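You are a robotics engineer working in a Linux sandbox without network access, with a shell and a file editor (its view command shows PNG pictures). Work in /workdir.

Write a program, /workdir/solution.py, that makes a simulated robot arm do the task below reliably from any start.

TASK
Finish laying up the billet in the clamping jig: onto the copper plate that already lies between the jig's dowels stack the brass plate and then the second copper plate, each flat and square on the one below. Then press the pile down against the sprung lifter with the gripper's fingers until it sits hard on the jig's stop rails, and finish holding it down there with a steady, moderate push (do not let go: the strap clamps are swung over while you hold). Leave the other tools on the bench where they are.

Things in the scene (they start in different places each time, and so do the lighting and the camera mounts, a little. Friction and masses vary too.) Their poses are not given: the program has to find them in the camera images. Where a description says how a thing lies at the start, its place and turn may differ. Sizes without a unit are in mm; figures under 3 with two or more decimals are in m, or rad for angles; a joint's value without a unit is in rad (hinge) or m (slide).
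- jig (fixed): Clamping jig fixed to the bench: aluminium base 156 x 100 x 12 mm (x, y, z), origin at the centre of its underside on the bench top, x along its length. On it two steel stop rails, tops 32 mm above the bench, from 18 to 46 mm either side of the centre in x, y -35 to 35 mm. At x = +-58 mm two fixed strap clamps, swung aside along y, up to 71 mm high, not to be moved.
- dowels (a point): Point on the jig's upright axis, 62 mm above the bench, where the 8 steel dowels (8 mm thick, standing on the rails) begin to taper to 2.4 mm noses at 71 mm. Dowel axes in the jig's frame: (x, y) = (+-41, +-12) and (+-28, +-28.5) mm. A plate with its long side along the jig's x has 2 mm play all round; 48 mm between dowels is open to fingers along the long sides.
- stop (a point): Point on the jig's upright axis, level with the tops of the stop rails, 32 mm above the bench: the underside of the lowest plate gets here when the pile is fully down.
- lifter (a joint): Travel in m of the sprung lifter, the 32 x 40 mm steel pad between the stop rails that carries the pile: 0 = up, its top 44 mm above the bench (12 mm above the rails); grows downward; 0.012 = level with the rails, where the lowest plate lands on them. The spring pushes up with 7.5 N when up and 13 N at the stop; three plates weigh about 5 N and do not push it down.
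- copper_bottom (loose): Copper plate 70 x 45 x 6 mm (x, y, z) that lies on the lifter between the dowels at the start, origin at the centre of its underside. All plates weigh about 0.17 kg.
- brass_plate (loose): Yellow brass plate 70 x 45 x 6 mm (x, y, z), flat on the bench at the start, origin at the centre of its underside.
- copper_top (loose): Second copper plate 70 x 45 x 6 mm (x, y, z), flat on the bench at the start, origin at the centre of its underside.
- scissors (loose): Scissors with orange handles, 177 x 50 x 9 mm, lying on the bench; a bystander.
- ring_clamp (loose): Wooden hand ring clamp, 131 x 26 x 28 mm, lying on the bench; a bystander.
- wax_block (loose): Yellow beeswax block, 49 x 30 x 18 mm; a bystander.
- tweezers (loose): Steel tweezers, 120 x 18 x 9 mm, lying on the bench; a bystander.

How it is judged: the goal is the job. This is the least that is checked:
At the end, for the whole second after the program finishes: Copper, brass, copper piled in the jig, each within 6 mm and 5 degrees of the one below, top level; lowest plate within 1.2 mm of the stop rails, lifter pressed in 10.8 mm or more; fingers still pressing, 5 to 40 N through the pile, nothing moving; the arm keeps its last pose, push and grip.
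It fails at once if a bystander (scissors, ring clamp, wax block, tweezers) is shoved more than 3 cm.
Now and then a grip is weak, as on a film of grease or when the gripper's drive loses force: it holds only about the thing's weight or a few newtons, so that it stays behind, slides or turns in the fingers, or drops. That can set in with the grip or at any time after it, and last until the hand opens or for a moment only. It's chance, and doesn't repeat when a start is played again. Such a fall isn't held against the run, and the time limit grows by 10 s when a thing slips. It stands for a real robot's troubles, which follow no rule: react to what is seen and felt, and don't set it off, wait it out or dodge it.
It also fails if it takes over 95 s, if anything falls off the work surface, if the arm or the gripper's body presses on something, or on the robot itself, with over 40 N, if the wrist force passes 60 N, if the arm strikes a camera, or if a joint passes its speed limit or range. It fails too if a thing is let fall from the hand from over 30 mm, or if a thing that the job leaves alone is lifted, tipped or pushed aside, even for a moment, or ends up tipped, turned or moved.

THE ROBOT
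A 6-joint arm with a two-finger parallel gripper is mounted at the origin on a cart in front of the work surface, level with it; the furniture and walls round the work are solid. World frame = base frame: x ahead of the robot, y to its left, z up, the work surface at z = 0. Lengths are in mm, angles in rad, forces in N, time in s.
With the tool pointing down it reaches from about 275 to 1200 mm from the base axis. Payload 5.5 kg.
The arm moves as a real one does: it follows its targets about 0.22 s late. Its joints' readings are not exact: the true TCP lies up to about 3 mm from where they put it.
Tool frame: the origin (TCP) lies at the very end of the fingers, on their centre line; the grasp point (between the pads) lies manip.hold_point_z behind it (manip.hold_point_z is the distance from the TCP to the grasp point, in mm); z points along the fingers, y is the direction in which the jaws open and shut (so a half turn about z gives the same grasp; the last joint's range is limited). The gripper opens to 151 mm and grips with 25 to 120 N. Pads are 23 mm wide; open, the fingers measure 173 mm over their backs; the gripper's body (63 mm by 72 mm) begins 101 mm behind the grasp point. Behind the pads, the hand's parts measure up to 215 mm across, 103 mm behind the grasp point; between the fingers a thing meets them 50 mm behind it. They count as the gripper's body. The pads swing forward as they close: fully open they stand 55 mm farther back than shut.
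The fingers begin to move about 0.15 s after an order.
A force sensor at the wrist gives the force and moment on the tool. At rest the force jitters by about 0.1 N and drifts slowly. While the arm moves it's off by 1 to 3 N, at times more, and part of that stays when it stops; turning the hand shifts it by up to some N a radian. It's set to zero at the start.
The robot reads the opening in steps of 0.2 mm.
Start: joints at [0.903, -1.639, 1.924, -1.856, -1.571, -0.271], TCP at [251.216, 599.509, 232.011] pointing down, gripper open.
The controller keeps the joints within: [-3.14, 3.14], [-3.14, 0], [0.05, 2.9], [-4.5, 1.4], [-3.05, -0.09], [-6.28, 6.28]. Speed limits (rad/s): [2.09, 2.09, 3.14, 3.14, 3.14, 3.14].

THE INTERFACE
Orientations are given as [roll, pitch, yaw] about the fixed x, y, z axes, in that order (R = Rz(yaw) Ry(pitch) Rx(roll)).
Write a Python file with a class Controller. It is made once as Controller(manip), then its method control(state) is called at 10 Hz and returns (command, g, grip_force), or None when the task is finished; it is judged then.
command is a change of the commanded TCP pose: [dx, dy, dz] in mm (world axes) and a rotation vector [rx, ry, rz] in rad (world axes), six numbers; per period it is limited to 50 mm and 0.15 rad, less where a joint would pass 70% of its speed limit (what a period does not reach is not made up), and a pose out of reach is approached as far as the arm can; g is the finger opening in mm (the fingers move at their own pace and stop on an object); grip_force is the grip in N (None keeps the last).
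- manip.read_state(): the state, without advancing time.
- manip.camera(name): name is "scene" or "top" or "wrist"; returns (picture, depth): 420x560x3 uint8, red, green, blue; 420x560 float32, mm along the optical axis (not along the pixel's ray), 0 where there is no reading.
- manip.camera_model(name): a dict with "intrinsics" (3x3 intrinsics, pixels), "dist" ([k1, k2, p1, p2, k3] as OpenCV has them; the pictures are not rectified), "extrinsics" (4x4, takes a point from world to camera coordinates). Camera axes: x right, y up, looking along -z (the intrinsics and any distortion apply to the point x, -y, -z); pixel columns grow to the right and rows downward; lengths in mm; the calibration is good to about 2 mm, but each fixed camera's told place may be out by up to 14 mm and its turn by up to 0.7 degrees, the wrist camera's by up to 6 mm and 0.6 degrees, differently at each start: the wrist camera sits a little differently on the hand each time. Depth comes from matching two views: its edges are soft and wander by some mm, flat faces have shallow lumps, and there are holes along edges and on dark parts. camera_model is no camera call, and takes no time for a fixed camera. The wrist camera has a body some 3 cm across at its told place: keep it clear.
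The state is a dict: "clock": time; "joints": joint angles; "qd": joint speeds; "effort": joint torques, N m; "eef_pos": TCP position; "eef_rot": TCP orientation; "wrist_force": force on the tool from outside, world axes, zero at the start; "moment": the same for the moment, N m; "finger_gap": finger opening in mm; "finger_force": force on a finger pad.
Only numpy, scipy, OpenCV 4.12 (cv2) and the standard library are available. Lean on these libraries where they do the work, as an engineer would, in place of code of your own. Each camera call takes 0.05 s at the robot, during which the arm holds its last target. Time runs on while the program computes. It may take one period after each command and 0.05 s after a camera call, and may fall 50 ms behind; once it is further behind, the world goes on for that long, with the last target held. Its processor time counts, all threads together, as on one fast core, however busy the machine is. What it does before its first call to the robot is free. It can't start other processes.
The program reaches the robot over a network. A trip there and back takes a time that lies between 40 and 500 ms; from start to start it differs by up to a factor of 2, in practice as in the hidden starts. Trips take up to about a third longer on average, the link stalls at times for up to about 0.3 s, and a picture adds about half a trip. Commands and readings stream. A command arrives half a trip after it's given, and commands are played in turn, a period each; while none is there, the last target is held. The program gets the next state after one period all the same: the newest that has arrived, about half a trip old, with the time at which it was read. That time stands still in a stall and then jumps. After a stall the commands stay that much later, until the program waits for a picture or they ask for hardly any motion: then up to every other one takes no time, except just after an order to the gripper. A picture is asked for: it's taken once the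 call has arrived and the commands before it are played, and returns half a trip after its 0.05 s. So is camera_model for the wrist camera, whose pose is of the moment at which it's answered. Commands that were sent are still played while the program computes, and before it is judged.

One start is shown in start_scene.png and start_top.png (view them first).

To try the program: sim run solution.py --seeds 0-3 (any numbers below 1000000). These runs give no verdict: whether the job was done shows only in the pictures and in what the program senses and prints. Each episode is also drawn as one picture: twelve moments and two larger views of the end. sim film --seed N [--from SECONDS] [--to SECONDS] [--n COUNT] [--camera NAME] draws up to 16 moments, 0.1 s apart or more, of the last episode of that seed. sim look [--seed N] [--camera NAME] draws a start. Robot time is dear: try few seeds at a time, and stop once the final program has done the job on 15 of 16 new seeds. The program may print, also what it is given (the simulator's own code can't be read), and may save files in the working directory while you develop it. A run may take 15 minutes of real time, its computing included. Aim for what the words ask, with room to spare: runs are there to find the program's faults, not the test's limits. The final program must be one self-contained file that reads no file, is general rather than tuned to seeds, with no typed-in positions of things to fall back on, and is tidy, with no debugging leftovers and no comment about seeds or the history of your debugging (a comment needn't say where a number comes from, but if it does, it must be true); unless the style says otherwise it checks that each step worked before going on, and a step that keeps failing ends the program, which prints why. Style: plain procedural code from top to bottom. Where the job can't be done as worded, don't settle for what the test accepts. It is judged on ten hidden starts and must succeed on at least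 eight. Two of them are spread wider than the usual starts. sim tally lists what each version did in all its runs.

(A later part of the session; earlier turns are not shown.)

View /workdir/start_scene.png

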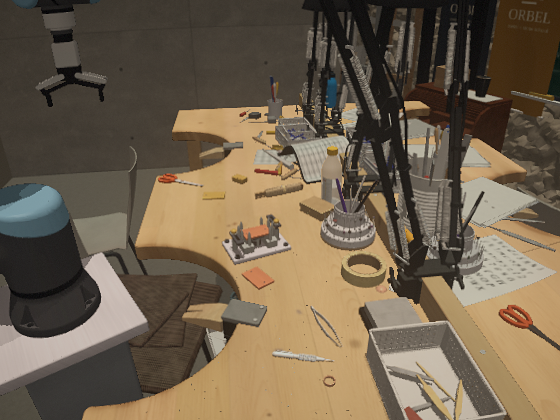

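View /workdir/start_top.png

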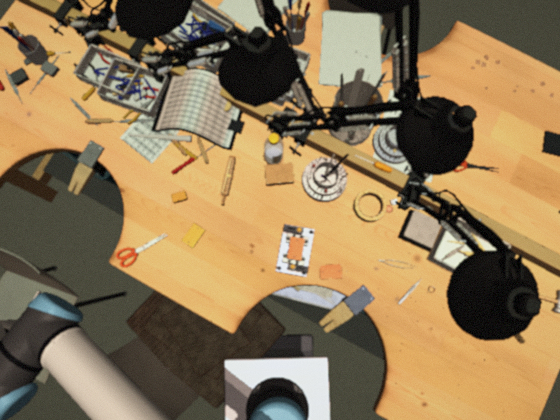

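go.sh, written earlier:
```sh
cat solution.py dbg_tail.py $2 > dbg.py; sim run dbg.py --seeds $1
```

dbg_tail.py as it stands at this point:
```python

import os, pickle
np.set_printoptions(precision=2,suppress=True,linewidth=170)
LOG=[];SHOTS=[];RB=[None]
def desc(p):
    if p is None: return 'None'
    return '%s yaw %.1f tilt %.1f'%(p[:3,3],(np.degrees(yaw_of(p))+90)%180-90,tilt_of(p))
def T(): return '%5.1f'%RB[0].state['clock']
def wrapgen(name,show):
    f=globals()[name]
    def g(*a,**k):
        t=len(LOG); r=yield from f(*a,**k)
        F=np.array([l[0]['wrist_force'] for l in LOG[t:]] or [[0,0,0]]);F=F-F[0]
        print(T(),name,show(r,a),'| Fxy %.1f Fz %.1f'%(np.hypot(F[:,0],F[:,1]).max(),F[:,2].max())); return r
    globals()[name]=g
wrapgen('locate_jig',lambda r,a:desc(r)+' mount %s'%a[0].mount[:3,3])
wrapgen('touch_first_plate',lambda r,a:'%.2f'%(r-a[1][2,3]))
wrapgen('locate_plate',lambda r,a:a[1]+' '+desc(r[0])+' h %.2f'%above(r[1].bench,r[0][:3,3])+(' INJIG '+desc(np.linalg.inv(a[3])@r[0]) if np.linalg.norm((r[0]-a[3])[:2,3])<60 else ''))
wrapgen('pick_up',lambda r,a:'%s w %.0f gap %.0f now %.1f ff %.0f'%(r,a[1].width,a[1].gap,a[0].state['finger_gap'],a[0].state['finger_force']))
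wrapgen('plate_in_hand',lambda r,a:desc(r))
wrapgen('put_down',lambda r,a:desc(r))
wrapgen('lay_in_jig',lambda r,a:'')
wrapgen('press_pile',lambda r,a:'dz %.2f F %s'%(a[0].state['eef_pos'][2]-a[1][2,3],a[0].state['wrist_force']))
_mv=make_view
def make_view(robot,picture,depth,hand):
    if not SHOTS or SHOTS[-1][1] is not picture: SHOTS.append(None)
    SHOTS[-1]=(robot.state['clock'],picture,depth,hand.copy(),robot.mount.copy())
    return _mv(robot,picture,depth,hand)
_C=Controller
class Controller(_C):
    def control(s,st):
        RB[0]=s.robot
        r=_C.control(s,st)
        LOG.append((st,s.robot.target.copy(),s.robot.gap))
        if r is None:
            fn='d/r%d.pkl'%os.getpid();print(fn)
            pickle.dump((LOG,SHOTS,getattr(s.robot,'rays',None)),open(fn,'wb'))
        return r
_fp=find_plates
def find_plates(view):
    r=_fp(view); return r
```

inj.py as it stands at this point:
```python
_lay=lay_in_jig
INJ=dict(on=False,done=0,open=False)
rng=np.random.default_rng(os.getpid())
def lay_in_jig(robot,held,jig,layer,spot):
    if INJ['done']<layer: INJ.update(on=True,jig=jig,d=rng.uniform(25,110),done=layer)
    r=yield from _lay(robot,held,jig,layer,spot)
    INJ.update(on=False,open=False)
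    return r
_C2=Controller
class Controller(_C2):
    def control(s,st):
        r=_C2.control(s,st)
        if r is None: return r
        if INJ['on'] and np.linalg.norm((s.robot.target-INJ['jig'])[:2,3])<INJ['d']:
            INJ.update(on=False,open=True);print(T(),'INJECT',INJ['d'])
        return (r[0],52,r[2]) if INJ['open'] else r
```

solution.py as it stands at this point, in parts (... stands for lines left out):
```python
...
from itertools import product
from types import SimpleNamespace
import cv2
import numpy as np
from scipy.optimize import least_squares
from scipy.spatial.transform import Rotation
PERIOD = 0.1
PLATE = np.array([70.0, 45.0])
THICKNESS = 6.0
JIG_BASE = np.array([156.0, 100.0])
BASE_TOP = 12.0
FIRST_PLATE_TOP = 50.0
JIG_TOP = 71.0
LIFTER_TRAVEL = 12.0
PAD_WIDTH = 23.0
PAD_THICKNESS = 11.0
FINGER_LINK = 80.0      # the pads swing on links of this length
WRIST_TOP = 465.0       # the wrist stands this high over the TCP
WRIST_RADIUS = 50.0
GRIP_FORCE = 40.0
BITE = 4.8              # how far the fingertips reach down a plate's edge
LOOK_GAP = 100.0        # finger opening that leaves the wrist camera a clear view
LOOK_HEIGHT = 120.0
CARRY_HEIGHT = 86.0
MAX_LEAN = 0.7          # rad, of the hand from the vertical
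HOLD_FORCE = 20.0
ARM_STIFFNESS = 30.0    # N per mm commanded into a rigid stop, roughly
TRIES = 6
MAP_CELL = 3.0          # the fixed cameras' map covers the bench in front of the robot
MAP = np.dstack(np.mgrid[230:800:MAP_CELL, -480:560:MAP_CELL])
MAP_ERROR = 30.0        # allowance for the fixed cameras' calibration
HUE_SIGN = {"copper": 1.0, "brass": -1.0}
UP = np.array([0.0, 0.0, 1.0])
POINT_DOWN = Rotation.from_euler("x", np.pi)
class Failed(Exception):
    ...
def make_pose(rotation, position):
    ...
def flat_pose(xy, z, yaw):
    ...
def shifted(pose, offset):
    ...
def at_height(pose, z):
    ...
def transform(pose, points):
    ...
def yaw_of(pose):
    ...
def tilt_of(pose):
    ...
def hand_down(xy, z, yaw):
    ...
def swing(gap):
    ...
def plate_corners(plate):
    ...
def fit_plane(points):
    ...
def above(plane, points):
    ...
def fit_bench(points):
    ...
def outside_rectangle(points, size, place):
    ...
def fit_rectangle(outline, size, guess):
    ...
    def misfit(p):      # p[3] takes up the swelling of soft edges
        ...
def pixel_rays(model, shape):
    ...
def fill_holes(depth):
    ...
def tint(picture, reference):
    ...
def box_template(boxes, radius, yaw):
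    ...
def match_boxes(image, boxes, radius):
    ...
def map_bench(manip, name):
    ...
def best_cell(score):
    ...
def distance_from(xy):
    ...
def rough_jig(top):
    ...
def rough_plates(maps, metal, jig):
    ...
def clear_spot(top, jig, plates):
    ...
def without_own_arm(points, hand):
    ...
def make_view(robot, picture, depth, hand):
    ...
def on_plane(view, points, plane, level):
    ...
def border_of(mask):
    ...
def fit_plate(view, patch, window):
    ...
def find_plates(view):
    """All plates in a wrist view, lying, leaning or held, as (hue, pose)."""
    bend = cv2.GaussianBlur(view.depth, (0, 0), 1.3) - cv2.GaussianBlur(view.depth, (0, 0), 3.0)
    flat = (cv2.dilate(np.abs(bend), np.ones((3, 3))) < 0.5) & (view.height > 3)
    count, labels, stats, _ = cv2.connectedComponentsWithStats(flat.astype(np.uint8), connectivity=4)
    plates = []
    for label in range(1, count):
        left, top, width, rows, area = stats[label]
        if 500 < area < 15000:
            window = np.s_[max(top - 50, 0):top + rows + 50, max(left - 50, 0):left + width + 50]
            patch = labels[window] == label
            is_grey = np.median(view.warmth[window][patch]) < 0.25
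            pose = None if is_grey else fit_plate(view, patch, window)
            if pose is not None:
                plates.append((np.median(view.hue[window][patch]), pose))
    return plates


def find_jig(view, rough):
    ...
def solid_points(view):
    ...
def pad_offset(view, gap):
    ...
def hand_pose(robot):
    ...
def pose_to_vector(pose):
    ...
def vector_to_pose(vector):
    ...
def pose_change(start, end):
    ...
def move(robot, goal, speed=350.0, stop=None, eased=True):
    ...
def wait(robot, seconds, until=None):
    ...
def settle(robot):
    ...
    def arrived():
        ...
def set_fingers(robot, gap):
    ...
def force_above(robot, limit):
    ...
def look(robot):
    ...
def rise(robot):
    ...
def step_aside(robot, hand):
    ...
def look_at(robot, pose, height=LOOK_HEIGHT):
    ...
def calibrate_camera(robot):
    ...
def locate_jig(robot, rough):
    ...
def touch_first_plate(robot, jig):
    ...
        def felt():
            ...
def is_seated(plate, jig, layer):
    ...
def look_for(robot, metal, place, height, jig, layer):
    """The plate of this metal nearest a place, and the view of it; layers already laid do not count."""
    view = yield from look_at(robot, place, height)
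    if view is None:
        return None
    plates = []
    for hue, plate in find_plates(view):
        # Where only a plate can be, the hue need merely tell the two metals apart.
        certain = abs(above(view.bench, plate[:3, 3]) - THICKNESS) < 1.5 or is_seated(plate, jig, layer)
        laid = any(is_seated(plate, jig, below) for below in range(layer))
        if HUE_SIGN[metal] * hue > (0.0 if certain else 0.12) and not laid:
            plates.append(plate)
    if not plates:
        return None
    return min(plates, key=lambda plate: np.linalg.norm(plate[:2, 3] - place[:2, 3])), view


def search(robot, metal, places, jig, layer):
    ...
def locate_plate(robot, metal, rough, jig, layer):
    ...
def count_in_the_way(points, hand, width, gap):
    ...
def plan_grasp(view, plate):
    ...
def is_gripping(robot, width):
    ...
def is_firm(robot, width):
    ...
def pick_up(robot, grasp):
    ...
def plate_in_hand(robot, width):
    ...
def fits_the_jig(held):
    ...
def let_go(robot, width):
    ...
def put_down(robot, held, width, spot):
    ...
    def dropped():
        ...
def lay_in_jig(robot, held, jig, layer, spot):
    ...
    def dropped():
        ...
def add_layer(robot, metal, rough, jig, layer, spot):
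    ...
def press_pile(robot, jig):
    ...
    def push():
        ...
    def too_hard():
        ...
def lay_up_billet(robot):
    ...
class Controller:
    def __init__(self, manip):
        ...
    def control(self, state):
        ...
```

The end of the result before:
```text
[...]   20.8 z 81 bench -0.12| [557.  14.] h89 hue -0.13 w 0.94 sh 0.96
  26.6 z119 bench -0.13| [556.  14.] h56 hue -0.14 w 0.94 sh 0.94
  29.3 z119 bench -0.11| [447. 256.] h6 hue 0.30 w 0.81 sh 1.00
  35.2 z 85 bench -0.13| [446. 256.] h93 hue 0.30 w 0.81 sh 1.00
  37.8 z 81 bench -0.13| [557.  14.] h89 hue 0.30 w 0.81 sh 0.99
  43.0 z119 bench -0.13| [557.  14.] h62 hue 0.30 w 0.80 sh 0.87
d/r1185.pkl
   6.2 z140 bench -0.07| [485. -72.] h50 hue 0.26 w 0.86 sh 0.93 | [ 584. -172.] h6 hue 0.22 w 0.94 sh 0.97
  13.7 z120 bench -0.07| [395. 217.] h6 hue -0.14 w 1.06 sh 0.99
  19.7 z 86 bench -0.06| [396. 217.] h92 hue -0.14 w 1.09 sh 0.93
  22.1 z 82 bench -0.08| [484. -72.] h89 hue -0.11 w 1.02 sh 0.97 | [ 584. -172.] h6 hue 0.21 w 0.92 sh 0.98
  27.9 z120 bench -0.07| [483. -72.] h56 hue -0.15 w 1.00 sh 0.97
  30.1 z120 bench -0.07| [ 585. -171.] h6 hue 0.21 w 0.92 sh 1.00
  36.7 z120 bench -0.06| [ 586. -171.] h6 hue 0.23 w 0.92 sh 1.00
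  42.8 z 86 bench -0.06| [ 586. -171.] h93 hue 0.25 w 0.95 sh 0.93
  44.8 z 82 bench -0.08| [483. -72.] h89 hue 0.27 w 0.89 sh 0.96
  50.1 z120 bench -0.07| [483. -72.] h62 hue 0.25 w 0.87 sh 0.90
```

```bash
cd /workdir; python3 - <<'E'
s=open('solution.py').read()
def rep(a,b):
    global s
    assert s.count(a)==1,a
    s=s.replace(a,b)
def between(a,b,new):
    global s
    i=s.index(a);j=s.index(b,i);s=s[:i]+new+s[j:]
rep("as (hue, pose).","as (metal, pose).")
rep("plates.append((np.median(view.hue[window][patch]), pose))",'plates.append(("copper" if np.median(view.hue[window][patch]) > 0 else "brass", pose))')
between("    plates = []\n    for hue, plate in","    if not plates:",'''    plates = [plate for seen, plate in find_plates(view)
              if seen == metal and not any(is_seated(plate, jig, below) for below in range(layer))]
''')
open('solution.py','w').write(s)
t=open('dbg_tail.py').read()
t=t.replace("    return _mv(robot","    pickle.dump((LOG,SHOTS,robot.rays),open('d/r%d.pkl'%os.getpid(),'wb')) if os.environ.get('X') else None\n    return _mv(robot").replace("'%s w %.0f","'%s w %.0f").replace("%(r,a[1].width","%(desc(a[1].hand),a[1].width")
open('dbg_tail.py','w').write(t)
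E
sh go.sh 108,113,124,149
```

```text
seed 108: ran (52.76 s, 0.46 s of it while the program computed)
  peaks (forces smoothed over 0.04 s; joint_speed as a share of its limit): {'wrist_N': 18.21, 'joint_speed': 0.61}
  printed:
      4.3 locate_jig [ 526.46 -109.36   47.23] yaw -6.8 tilt 0.0 mount [ 101.29  -14.3  -223.73] | Fxy 2.0 Fz 1.3
      8.4 touch_first_plate 2.12 | Fxy 0.9 Fz 0.8
     10.9 locate_plate brass [408.3  115.92   6.13] yaw 43.7 tilt 0.1 h 5.97 | Fxy 2.2 Fz 0.1
     15.8 pick_up [408.3  115.92  -1.9 ] yaw 43.7 tilt 0.0 w 45 gap 57 now 42.4 ff 41 | Fxy 1.4 Fz 8.2
     16.6 plate_in_hand [-0.18 -0.37 -6.93] yaw 0.1 tilt 0.3 | Fxy 0.6 Fz 0.4
     18.8 plate_in_hand [-0.26 -0.16 -6.92] yaw 0.9 tilt 0.2 | Fxy 1.5 Fz 0.0
     23.1 lay_in_jig  | Fxy 1.9 Fz 4.6
     24.7 locate_plate brass [ 526.08 -109.15   55.35] yaw -5.7 tilt 0.4 h 55.88 INJIG [ 0.41 -0.16  6.  ] yaw 1.1 tilt 0.4 | Fxy 1.0 Fz 0.9
    the brass plate lies on the pile
     26.8 locate_plate copper [ 459.83 -343.77    5.05] yaw 35.6 tilt 0.5 h 5.73 | Fxy 1.9 Fz 1.0
     32.0 pick_up [ 459.83 -343.77   -2.98] yaw 35.6 tilt 0.0 w 45 gap 57 now 42.4 ff 41 | Fxy 1.1 Fz 7.2
     32.8 plate_in_hand [-0.17 -0.07 -7.17] yaw 0.3 tilt 0.3 | Fxy 1.4 Fz 0.3
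     34.9 plate_in_hand [-0.03 -0.2  -7.18] yaw 0.4 tilt 0.3 | Fxy 1.1 Fz 0.0
     38.6 lay_in_jig  | Fxy 1.6 Fz 4.4
     40.2 locate_plate copper [ 526.58 -109.1    61.38] yaw -6.3 tilt 0.2 h 61.90 INJIG [-0.09 -0.27 12.03] yaw 0.6 tilt 0.2 | Fxy 0.7 Fz 0.5
    the copper plate lies on the pile
    holding the pile on the stop rails with 17.6 N
     51.3 press_pile dz -0.36 F [-3.44  1.44 17.6 ] | Fxy 3.6 Fz 17.9
    d/r2544.pkl
seed 113: ran (54.71 s, 0.43 s of it while the program computed)
  peaks (forces smoothed over 0.04 s; joint_speed as a share of its limit): {'wrist_N': 17.12, 'joint_speed': 0.6}
  printed:
      4.3 locate_jig [509.9  -34.09  49.2 ] yaw 4.1 tilt 0.0 mount [  91.85  -13.53 -223.73] | Fxy 2.1 Fz 1.1
      9.2 touch_first_plate 0.31 | Fxy 0.4 Fz 0.8
     11.7 locate_plate brass [426.06  91.87   5.96] yaw -69.4 tilt 0.4 h 5.94 | Fxy 2.4 Fz 0.2
     16.8 pick_up [426.06  91.87  -2.07] yaw -69.4 tilt 0.0 w 45 gap 57 now 42.4 ff 41 | Fxy 3.6 Fz 23.9
     17.7 plate_in_hand [-1.    0.6  -7.28] yaw 0.7 tilt 0.6 | Fxy 1.0 Fz 0.8
     20.4 plate_in_hand [-0.88  0.87 -7.28] yaw 0.6 tilt 0.4 | Fxy 1.5 Fz 0.0
     24.7 lay_in_jig  | Fxy 1.6 Fz 6.0
     26.3 locate_plate brass [509.91 -33.99  55.69] yaw 5.2 tilt 0.1 h 56.06 INJIG [-0.01 -0.1   6.18] yaw 1.1 tilt 0.1 | Fxy 0.6 Fz 0.9
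    the brass plate lies on the pile
     28.6 locate_plate copper [ 436.1  -255.32    5.74] yaw 25.4 tilt 0.4 h 5.96 | Fxy 1.7 Fz 0.5
     33.8 pick_up [ 436.1  -255.32   -2.29] yaw 25.4 tilt 0.0 w 45 gap 57 now 42.2 ff 41 | Fxy 1.8 Fz 14.3
     34.8 plate_in_hand [-0.29  0.4  -7.02] yaw 0.3 tilt 0.2 | Fxy 0.8 Fz 1.0
     37.0 plate_in_hand [-0.29  0.9  -7.05] yaw -0.1 tilt 0.3 | Fxy 1.9 Fz 0.5
     40.9 lay_in_jig  | Fxy 2.3 Fz 4.1
     42.5 locate_plate copper [509.26 -33.89  61.7 ] yaw 4.8 tilt 0.2 h 62.07 INJIG [ 0.63 -0.25 12.19] yaw 0.7 tilt 0.2 | Fxy 0.7 Fz 0.7
    the copper plate lies on the pile
    holding the pile on the stop rails with 16.9 N
     53.2 press_pile dz -0.36 F [-4.44  1.47 16.68] | Fxy 4.3 Fz 16.8
    d/r2542.pkl
seed 124: ran (68.83 s, 0.53 s of it while the program computed)
  peaks (forces smoothed over 0.04 s; joint_speed as a share of its limit): {'wrist_N': 17.69, 'joint_speed': 0.6}
  printed:
      4.0 locate_jig [520.91 -25.97  49.25] yaw 9.5 tilt 0.0 mount [ 101.06  -15.08 -223.74] | Fxy 1.8 Fz 1.6
      8.4 touch_first_plate 0.09 | Fxy 0.8 Fz 0.7
     11.2 locate_plate brass [444.19  90.32   5.72] yaw -74.3 tilt 0.2 h 5.89 | Fxy 2.5 Fz 0.0
     16.0 pick_up [444.19  90.32  -2.31] yaw -74.3 tilt 0.0 w 45 gap 57 now 42.4 ff 41 | Fxy 1.3 Fz 9.3
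     16.8 plate_in_hand [-1.17  0.2  -7.  ] yaw 0.2 tilt 0.5 | Fxy 0.9 Fz 0.6
     19.4 plate_in_hand [-1.23  0.37 -7.  ] yaw 0.3 tilt 0.5 | Fxy 0.6 Fz 0.0
     23.6 lay_in_jig  | Fxy 1.2 Fz 3.2
     25.1 locate_plate brass [520.68 -25.49  55.38] yaw 9.7 tilt 0.2 h 55.91 INJIG [-0.15  0.51  6.05] yaw 0.2 tilt 0.2 | Fxy 0.8 Fz 0.8
    the brass plate lies on the pile
     27.1 locate_plate copper [ 602.79 -152.68    4.82] yaw 71.2 tilt 0.4 h 5.94 | Fxy 1.7 Fz 0.8
     33.2 pick_up [ 602.79 -152.68   -8.05] yaw -18.8 tilt 0.0 w 70 gap 82 now 68.0 ff 44 | Fxy 1.4 Fz 8.7
     34.3 plate_in_hand [ -0.74   0.81 -11.67] yaw -89.5 tilt 0.2 | Fxy 1.5 Fz 0.7
    the copper plate is not held well: putting it down to grip it again
     39.6 put_down [ 460.75 -175.83   -3.79] yaw -18.8 tilt 0.2 | Fxy 1.8 Fz 1.9
     41.5 locate_plate copper [ 461.54 -175.31    5.55] yaw 71.0 tilt 0.1 h 5.97 | Fxy 1.1 Fz 1.1
     47.6 pick_up [ 461.54 -175.31   -2.48] yaw 71.0 tilt 0.0 w 45 gap 57 now 42.4 ff 41 | Fxy 1.1 Fz 8.3
     48.6 plate_in_hand [-1.82  0.36 -6.83] yaw 0.6 tilt 0.6 | Fxy 0.4 Fz 1.4
     52.0 plate_in_hand [-1.64  0.59 -6.83] yaw -0.1 tilt 0.4 | Fxy 0.9 Fz 0.9
     55.6 lay_in_jig  | Fxy 1.4 Fz 4.1
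     57.2 locate_plate copper [520.39 -25.86  61.32] yaw 9.4 tilt 0.2 h 61.90 INJIG [-0.49  0.2  11.98] yaw -0.1 tilt 0.2 | Fxy 0.7 Fz 1.2
    the copper plate lies on the pile
    holding the pile on the stop rails with 17.1 N
     67.4 press_pile dz -0.24 F [-4.59  1.61 17.26] | Fxy 4.3 Fz 17.4
    d/r2545.pkl
seed 149: ran (57.03 s, 0.46 s of it while the program computed)
  peaks (forces smoothed over 0.04 s; joint_speed as a share of its limit): {'wrist_N': 17.55, 'joint_speed': 0.6}
  printed:
      4.0 locate_jig [478.66  -1.4   54.38] yaw 9.2 tilt 0.0 mount [  96.29  -12.92 -223.74] | Fxy 1.7 Fz 1.4
      9.5 touch_first_plate -4.77 | Fxy 0.5 Fz 0.8
     11.6 locate_plate brass [491.92 115.1    5.28] yaw -22.7 tilt 0.3 h 5.97 | Fxy 2.4 Fz 0.2
     16.4 pick_up [491.92 115.1   -2.74] yaw -22.7 tilt 0.0 w 45 gap 57 now 34.9 ff 0 | Fxy 1.1 Fz 8.2
     16.4 plate_in_hand None | Fxy 0.0 Fz 0.0
    the brass plate did not come with the hand
     17.6 locate_plate brass [491.51 115.21   5.35] yaw -22.7 tilt 0.3 h 5.97 | Fxy 1.4 Fz 0.1
     22.3 pick_up [491.51 115.21  -2.68] yaw -22.7 tilt 0.0 w 45 gap 57 now 42.4 ff 41 | Fxy 1.3 Fz 9.0
     23.2 plate_in_hand [-1.27 -0.24 -7.2 ] yaw 0.9 tilt 0.3 | Fxy 0.6 Fz 0.6
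     25.0 plate_in_hand [-1.26 -0.15 -7.21] yaw 0.4 tilt 0.2 | Fxy 2.1 Fz 0.4
     29.3 lay_in_jig  | Fxy 2.1 Fz 4.8
     30.8 locate_plate brass [478.62  -0.93  55.63] yaw 10.1 tilt 0.2 h 56.10 INJIG [0.03 0.47 6.03] yaw 0.9 tilt 0.2 | Fxy 0.7 Fz 0.7
    the brass plate lies on the pile
     32.6 locate_plate copper [ 495.22 -114.04    5.34] yaw 5.4 tilt 0.2 h 6.00 | Fxy 1.8 Fz 0.8
     37.4 pick_up [ 495.22 -114.04   -2.69] yaw 5.4 tilt 0.0 w 45 gap 57 now 42.4 ff 41 | Fxy 2.3 Fz 20.9
     38.2 plate_in_hand [-0.33 -0.33 -7.11] yaw 1.1 tilt 0.1 | Fxy 0.6 Fz 1.1
     39.9 plate_in_hand [-0.47 -0.04 -7.09] yaw 0.7 tilt 0.1 | Fxy 1.2 Fz 0.9
     43.7 lay_in_jig  | Fxy 1.8 Fz 4.0
     45.3 locate_plate copper [478.1   -0.97  61.57] yaw 9.7 tilt 0.2 h 62.10 INJIG [-0.49  0.52 11.96] yaw 0.4 tilt 0.2 | Fxy 1.0 Fz 0.8
    the copper plate lies on the pile
    holding the pile on the stop rails with 17.0 N
     55.6 press_pile dz -0.26 F [-4.03  1.77 17.07] | Fxy 4.1 Fz 17.2
    d/r2550.pkl
seed 108 drawn, picture: /workdir/pics/film_125_108.png
seed 113 drawn, picture: /workdir/pics/film_125_113.png
seed 124 drawn, picture: /workdir/pics/film_125_124.png
seed 149 drawn, picture: /workdir/pics/film_125_149.png
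4 run
```

```bash
cd /workdir; sed -i "s/np.linalg.norm((s.robot.target-INJ\['jig'\])\[:2,3\])<INJ\['d'\]/np.linalg.norm((s.robot.target-INJ['jig'])[:2,3])<INJ['d']/; s/rng.uniform(25,110)/rng.uniform(0.7,14)/" inj.py; sh go.sh 20-23 inj.py
```

```text
seed 20: ran (57.13 s, 0.47 s of it while the program computed)
  peaks (forces smoothed over 0.04 s; joint_speed as a share of its limit): {'wrist_N': 17.1, 'joint_speed': 0.6}
  printed:
      4.1 locate_jig [492.43   4.49  51.67] yaw 0.7 tilt 0.0 mount [  95.78  -15.51 -223.74] | Fxy 3.1 Fz 1.4
      8.9 touch_first_plate -2.01 | Fxy 0.9 Fz 0.7
     11.2 locate_plate brass [ 416.73 -179.62    5.74] yaw 26.9 tilt 0.3 h 6.02 | Fxy 2.6 Fz 1.8
     16.0 pick_up [ 416.73 -179.62   -2.29] yaw 26.9 tilt 0.0 w 45 gap 57 now 42.4 ff 41 | Fxy 1.5 Fz 9.1
     16.8 plate_in_hand [ 0.1   0.39 -7.21] yaw 0.5 tilt 0.4 | Fxy 0.5 Fz 1.2
     17.8 INJECT 6.324440678141584
     18.7 plate_in_hand None | Fxy 1.3 Fz 1.1
     18.7 lay_in_jig  | Fxy 1.7 Fz 2.2
     20.1 locate_plate brass [481.53  -5.28  68.6 ] yaw 1.8 tilt 19.1 h 68.99 INJIG [11.02  9.64 18.93] yaw 1.1 tilt 19.1 | Fxy 0.6 Fz 0.4
     24.3 pick_up [479.44  -6.87  61.01] yaw 1.8 tilt 19.1 w 45 gap 57 now 42.2 ff 41 | Fxy 2.1 Fz 5.3
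     25.0 plate_in_hand [-0.59  0.21 -6.45] yaw -0.0 tilt 0.1 | Fxy 0.4 Fz 0.9
     26.3 plate_in_hand [-0.46  0.51 -6.46] yaw -0.7 tilt 0.1 | Fxy 2.5 Fz 0.0
     30.5 lay_in_jig  | Fxy 2.1 Fz 5.5
     32.0 locate_plate brass [492.55   4.62  55.65] yaw 0.8 tilt 0.2 h 56.03 INJIG [-0.13 -0.13  5.98] yaw 0.1 tilt 0.2 | Fxy 0.7 Fz 1.4
    the brass plate lies on the pile
     35.0 locate_plate copper [419.59 268.23   5.65] yaw -72.0 tilt 0.1 h 5.96 | Fxy 1.8 Fz 0.6
     40.1 pick_up [419.59 268.23  -2.38] yaw -72.0 tilt 0.0 w 45 gap 57 now 42.4 ff 41 | Fxy 3.6 Fz 22.1
     41.0 plate_in_hand [ 0.33  0.16 -7.11] yaw 0.7 tilt 0.4 | Fxy 1.1 Fz 0.8
     43.2 INJECT 1.5810753003096583
     44.0 plate_in_hand None | Fxy 2.4 Fz 1.2
     44.0 lay_in_jig  | Fxy 2.2 Fz 1.8
     45.5 locate_plate copper [491.55   4.34  61.64] yaw -1.1 tilt 0.3 h 62.03 INJIG [ 0.88  0.14 11.98] yaw -1.8 tilt 0.3 | Fxy 0.6 Fz 0.9
    the copper plate lies on the pile
    holding the pile on the stop rails with 16.6 N
     55.7 press_pile dz -0.40 F [-4.08  0.52 16.79] | Fxy 4.0 Fz 16.7
    d/r2636.pkl
seed 21: ran (69.92 s, 0.48 s of it while the program computed)
  peaks (forces smoothed over 0.04 s; joint_speed as a share of its limit): {'wrist_N': 17.6, 'joint_speed': 0.59}
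  printed:
      3.8 locate_jig [482.65  17.37  51.41] yaw -16.7 tilt 0.0 mount [  95.19  -14.5  -223.74] | Fxy 1.9 Fz 1.0
      8.6 touch_first_plate -1.77 | Fxy 0.8 Fz 0.9
     11.1 locate_plate brass [ 457.83 -146.21    5.63] yaw -85.2 tilt 0.2 h 5.99 | Fxy 2.4 Fz 0.1
     16.1 pick_up [ 457.83 -146.21   -2.4 ] yaw -85.2 tilt 0.0 w 45 gap 57 now 42.4 ff 41 | Fxy 1.0 Fz 7.8
     17.0 plate_in_hand [-1.06  0.07 -7.25] yaw 0.7 tilt 0.1 | Fxy 1.0 Fz 0.5
     18.2 INJECT 9.907322740217497
     18.6 plate_in_hand None | Fxy 0.0 Fz 0.0
     18.6 lay_in_jig  | Fxy 1.4 Fz 0.9
     19.9 locate_plate brass [483.66  16.28  55.83] yaw -16.8 tilt 0.1 h 56.10 INJIG [ 1.28 -0.76  6.19] yaw -0.1 tilt 0.1 | Fxy 1.0 Fz 0.7
    the brass plate lies on the pile
     21.9 locate_plate copper [567.24 153.29   4.98] yaw -55.1 tilt 0.6 h 5.90 | Fxy 1.9 Fz 0.3
     26.9 pick_up [567.24 153.29  -3.05] yaw -55.1 tilt 0.0 w 45 gap 57 now 34.9 ff 0 | Fxy 1.1 Fz 7.3
     26.9 plate_in_hand None | Fxy 0.0 Fz 0.0
    the copper plate did not come with the hand
     28.1 locate_plate copper [567.38 153.07   5.13] yaw -55.2 tilt 0.1 h 5.95 | Fxy 1.3 Fz 1.3
     33.0 pick_up [567.38 153.07  -2.9 ] yaw -55.2 tilt 0.0 w 45 gap 57 now 34.9 ff 0 | Fxy 1.3 Fz 7.8
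     33.0 plate_in_hand None | Fxy 0.0 Fz 0.0
    the copper plate did not come with the hand
     34.2 locate_plate copper [567.57 153.07   5.14] yaw -55.4 tilt 0.1 h 5.96 | Fxy 0.9 Fz 0.8
     39.1 pick_up [567.57 153.07  -2.89] yaw -55.4 tilt 0.0 w 45 gap 57 now 42.4 ff 41 | Fxy 1.1 Fz 7.3
     40.0 plate_in_hand [-0.45  0.12 -7.18] yaw 0.6 tilt 0.2 | Fxy 1.0 Fz 0.9
     40.9 INJECT 6.9097904580769045
     41.8 plate_in_hand None | Fxy 2.2 Fz 1.4
     41.8 lay_in_jig  | Fxy 2.1 Fz 2.2
     43.3 locate_plate copper [479.43  13.35  69.3 ] yaw -26.1 tilt 12.6 h 69.56 INJIG [-1.94 -4.77 19.66] yaw -9.4 tilt 12.6 | Fxy 0.6 Fz 0.9
     47.4 pick_up [480.94  12.48  61.47] yaw -26.1 tilt 12.6 w 45 gap 57 now 42.4 ff 41 | Fxy 1.4 Fz 4.5
     50.2 plate_in_hand [-0.66  0.05 -7.44] yaw 0.9 tilt 0.6 | Fxy 0.5 Fz 0.9
     51.5 plate_in_hand [-0.67 -0.03 -7.43] yaw 0.9 tilt 0.6 | Fxy 2.4 Fz 0.2
     55.3 lay_in_jig  | Fxy 1.4 Fz 3.9
     56.8 locate_plate copper [482.02  17.21  61.63] yaw -15.4 tilt 0.1 h 62.09 INJIG [-0.55 -0.34 11.99] yaw 1.2 tilt 0.1 | Fxy 0.8 Fz 1.2
    the copper plate lies on the pile
    holding the pile on the stop rails with 17.4 N
     68.5 press_pile dz -0.33 F [-3.5   1.27 17.45] | Fxy 3.6 Fz 17.8
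    d/r2637.pkl
seed 22: ran (44.68 s, 0.49 s of it while the program computed)
  peaks (forces smoothed over 0.04 s; joint_speed as a share of its limit): {'wrist_N': 18.17, 'joint_speed': 0.62}
  printed:
      4.3 locate_jig [490.05 -79.12  48.66] yaw 6.1 tilt 0.0 mount [  99.4   -15.51 -223.75] | Fxy 2.3 Fz 1.5
      9.1 touch_first_plate 0.62 | Fxy 0.8 Fz 2.3
     11.8 locate_plate brass [504.33  55.64   5.12] yaw -65.0 tilt 0.8 h 5.89 | Fxy 2.2 Fz 0.1
     16.8 pick_up [504.33  55.64  -2.91] yaw -65.0 tilt 0.0 w 45 gap 57 now 42.4 ff 41 | Fxy 1.6 Fz 8.4
     17.6 plate_in_hand [-0.63  0.26 -7.15] yaw 1.1 tilt 0.4 | Fxy 1.3 Fz 1.3
     18.9 INJECT 11.876026085289922
     19.9 plate_in_hand None | Fxy 0.9 Fz 1.3
     19.9 lay_in_jig  | Fxy 1.9 Fz 1.9
     21.6 locate_plate brass [490.17 -79.3   55.32] yaw 6.3 tilt 0.1 h 55.98 INJIG [-0.1   0.19  6.04] yaw 0.2 tilt 0.1 | Fxy 0.5 Fz 0.4
    the brass plate lies on the pile
     23.4 locate_plate copper [ 547.11 -185.98    4.83] yaw 23.6 tilt 0.1 h 5.92 | Fxy 1.5 Fz 1.1
     28.3 pick_up [ 547.11 -185.98   -3.2 ] yaw 23.6 tilt 0.0 w 45 gap 57 now 42.4 ff 41 | Fxy 1.0 Fz 8.0
     29.4 plate_in_hand [-0.32  0.3  -7.07] yaw 0.9 tilt 0.2 | Fxy 1.0 Fz 1.4
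     30.4 INJECT 1.7130719715316074
     31.2 plate_in_hand None | Fxy 0.8 Fz 1.7
     31.2 lay_in_jig  | Fxy 1.8 Fz 2.1
     32.7 locate_plate copper [490.76 -79.06  61.36] yaw 5.0 tilt 0.1 h 62.00 INJIG [-0.71  0.01 12.07] yaw -1.1 tilt 0.1 | Fxy 0.6 Fz 0.8
    the copper plate lies on the pile
    holding the pile on the stop rails with 17.7 N
     43.2 press_pile dz -0.05 F [-3.38  1.91 17.81] | Fxy 4.2 Fz 17.7
    d/r2640.pkl
seed 23: ran (57.74 s, 0.47 s of it while the program computed)
  peaks (forces smoothed over 0.04 s; joint_speed as a share of its limit): {'wrist_N': 18.85, 'joint_speed': 0.59}
  printed:
      3.9 locate_jig [534.03 -11.65  56.19] yaw -16.5 tilt 0.0 mount [  96.75  -15.2  -223.73] | Fxy 2.3 Fz 1.4
     10.0 touch_first_plate -7.04 | Fxy 1.0 Fz 1.0
     12.4 locate_plate brass [513.81 208.91   5.16] yaw 39.1 tilt 0.4 h 5.95 | Fxy 2.6 Fz 0.6
     17.3 pick_up [513.81 208.91  -2.87] yaw 39.1 tilt 0.0 w 45 gap 57 now 42.4 ff 41 | Fxy 1.2 Fz 7.6
     18.2 plate_in_hand [-0.36 -0.04 -6.43] yaw 0.7 tilt 0.3 | Fxy 0.9 Fz 0.5
     19.4 INJECT 4.764603954635402
     20.2 plate_in_hand None | Fxy 1.0 Fz 1.4
     20.2 lay_in_jig  | Fxy 1.8 Fz 2.0
     21.7 locate_plate brass [537.11 -10.81  65.19] yaw 0.6 tilt 17.7 h 65.81 INJIG [ 2.71  1.68 16.04] yaw 17.0 tilt 17.7 | Fxy 0.5 Fz 1.0
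     26.0 pick_up [531.81  -8.99  56.13] yaw 0.6 tilt 17.7 w 45 gap 57 now 42.6 ff 42 | Fxy 4.0 Fz 5.1
     26.9 plate_in_hand [-7.79 -0.22 -7.71] yaw -0.1 tilt 0.3 | Fxy 2.8 Fz 0.4
     28.5 plate_in_hand [-7.65  0.03 -7.7 ] yaw -0.5 tilt 0.5 | Fxy 1.9 Fz 0.5
     32.7 lay_in_jig  | Fxy 1.9 Fz 1.9
     34.3 locate_plate brass [534.19 -11.3   55.03] yaw -16.4 tilt 0.1 h 55.70 INJIG [0.05 0.38 5.89] yaw 0.0 tilt 0.1 | Fxy 1.1 Fz 0.4
    the brass plate lies on the pile
     36.3 locate_plate copper [ 521.84 -165.11    5.11] yaw -41.5 tilt 0.3 h 5.88 | Fxy 1.9 Fz 0.4
     41.3 pick_up [ 521.84 -165.11   -2.92] yaw -41.5 tilt 0.0 w 45 gap 57 now 42.4 ff 41 | Fxy 0.9 Fz 7.6
     42.4 plate_in_hand [-0.43 -0.17 -6.54] yaw 1.2 tilt 0.1 | Fxy 0.6 Fz 1.7
     43.4 INJECT 6.500169461792921
     44.3 plate_in_hand None | Fxy 1.2 Fz 2.6
     44.3 lay_in_jig  | Fxy 1.8 Fz 2.1
     45.8 locate_plate copper [534.45 -12.98  61.04] yaw -16.4 tilt 0.2 h 61.71 INJIG [ 0.78 -1.16 11.9 ] yaw 0.0 tilt 0.2 | Fxy 0.5 Fz 0.8
    the copper plate lies on the pile
    holding the pile on the stop rails with 18.1 N
     56.3 press_pile dz -0.13 F [-4.77  2.13 18.33] | Fxy 4.3 Fz 18.7
    d/r2642.pkl
seed 20 drawn, picture: /workdir/pics/film_129_20.png
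seed 21 drawn, picture: /workdir/pics/film_129_21.png
seed 22 drawn, picture: /workdir/pics/film_129_22.png
seed 23 drawn, picture: /workdir/pics/film_129_23.png
4 run
```

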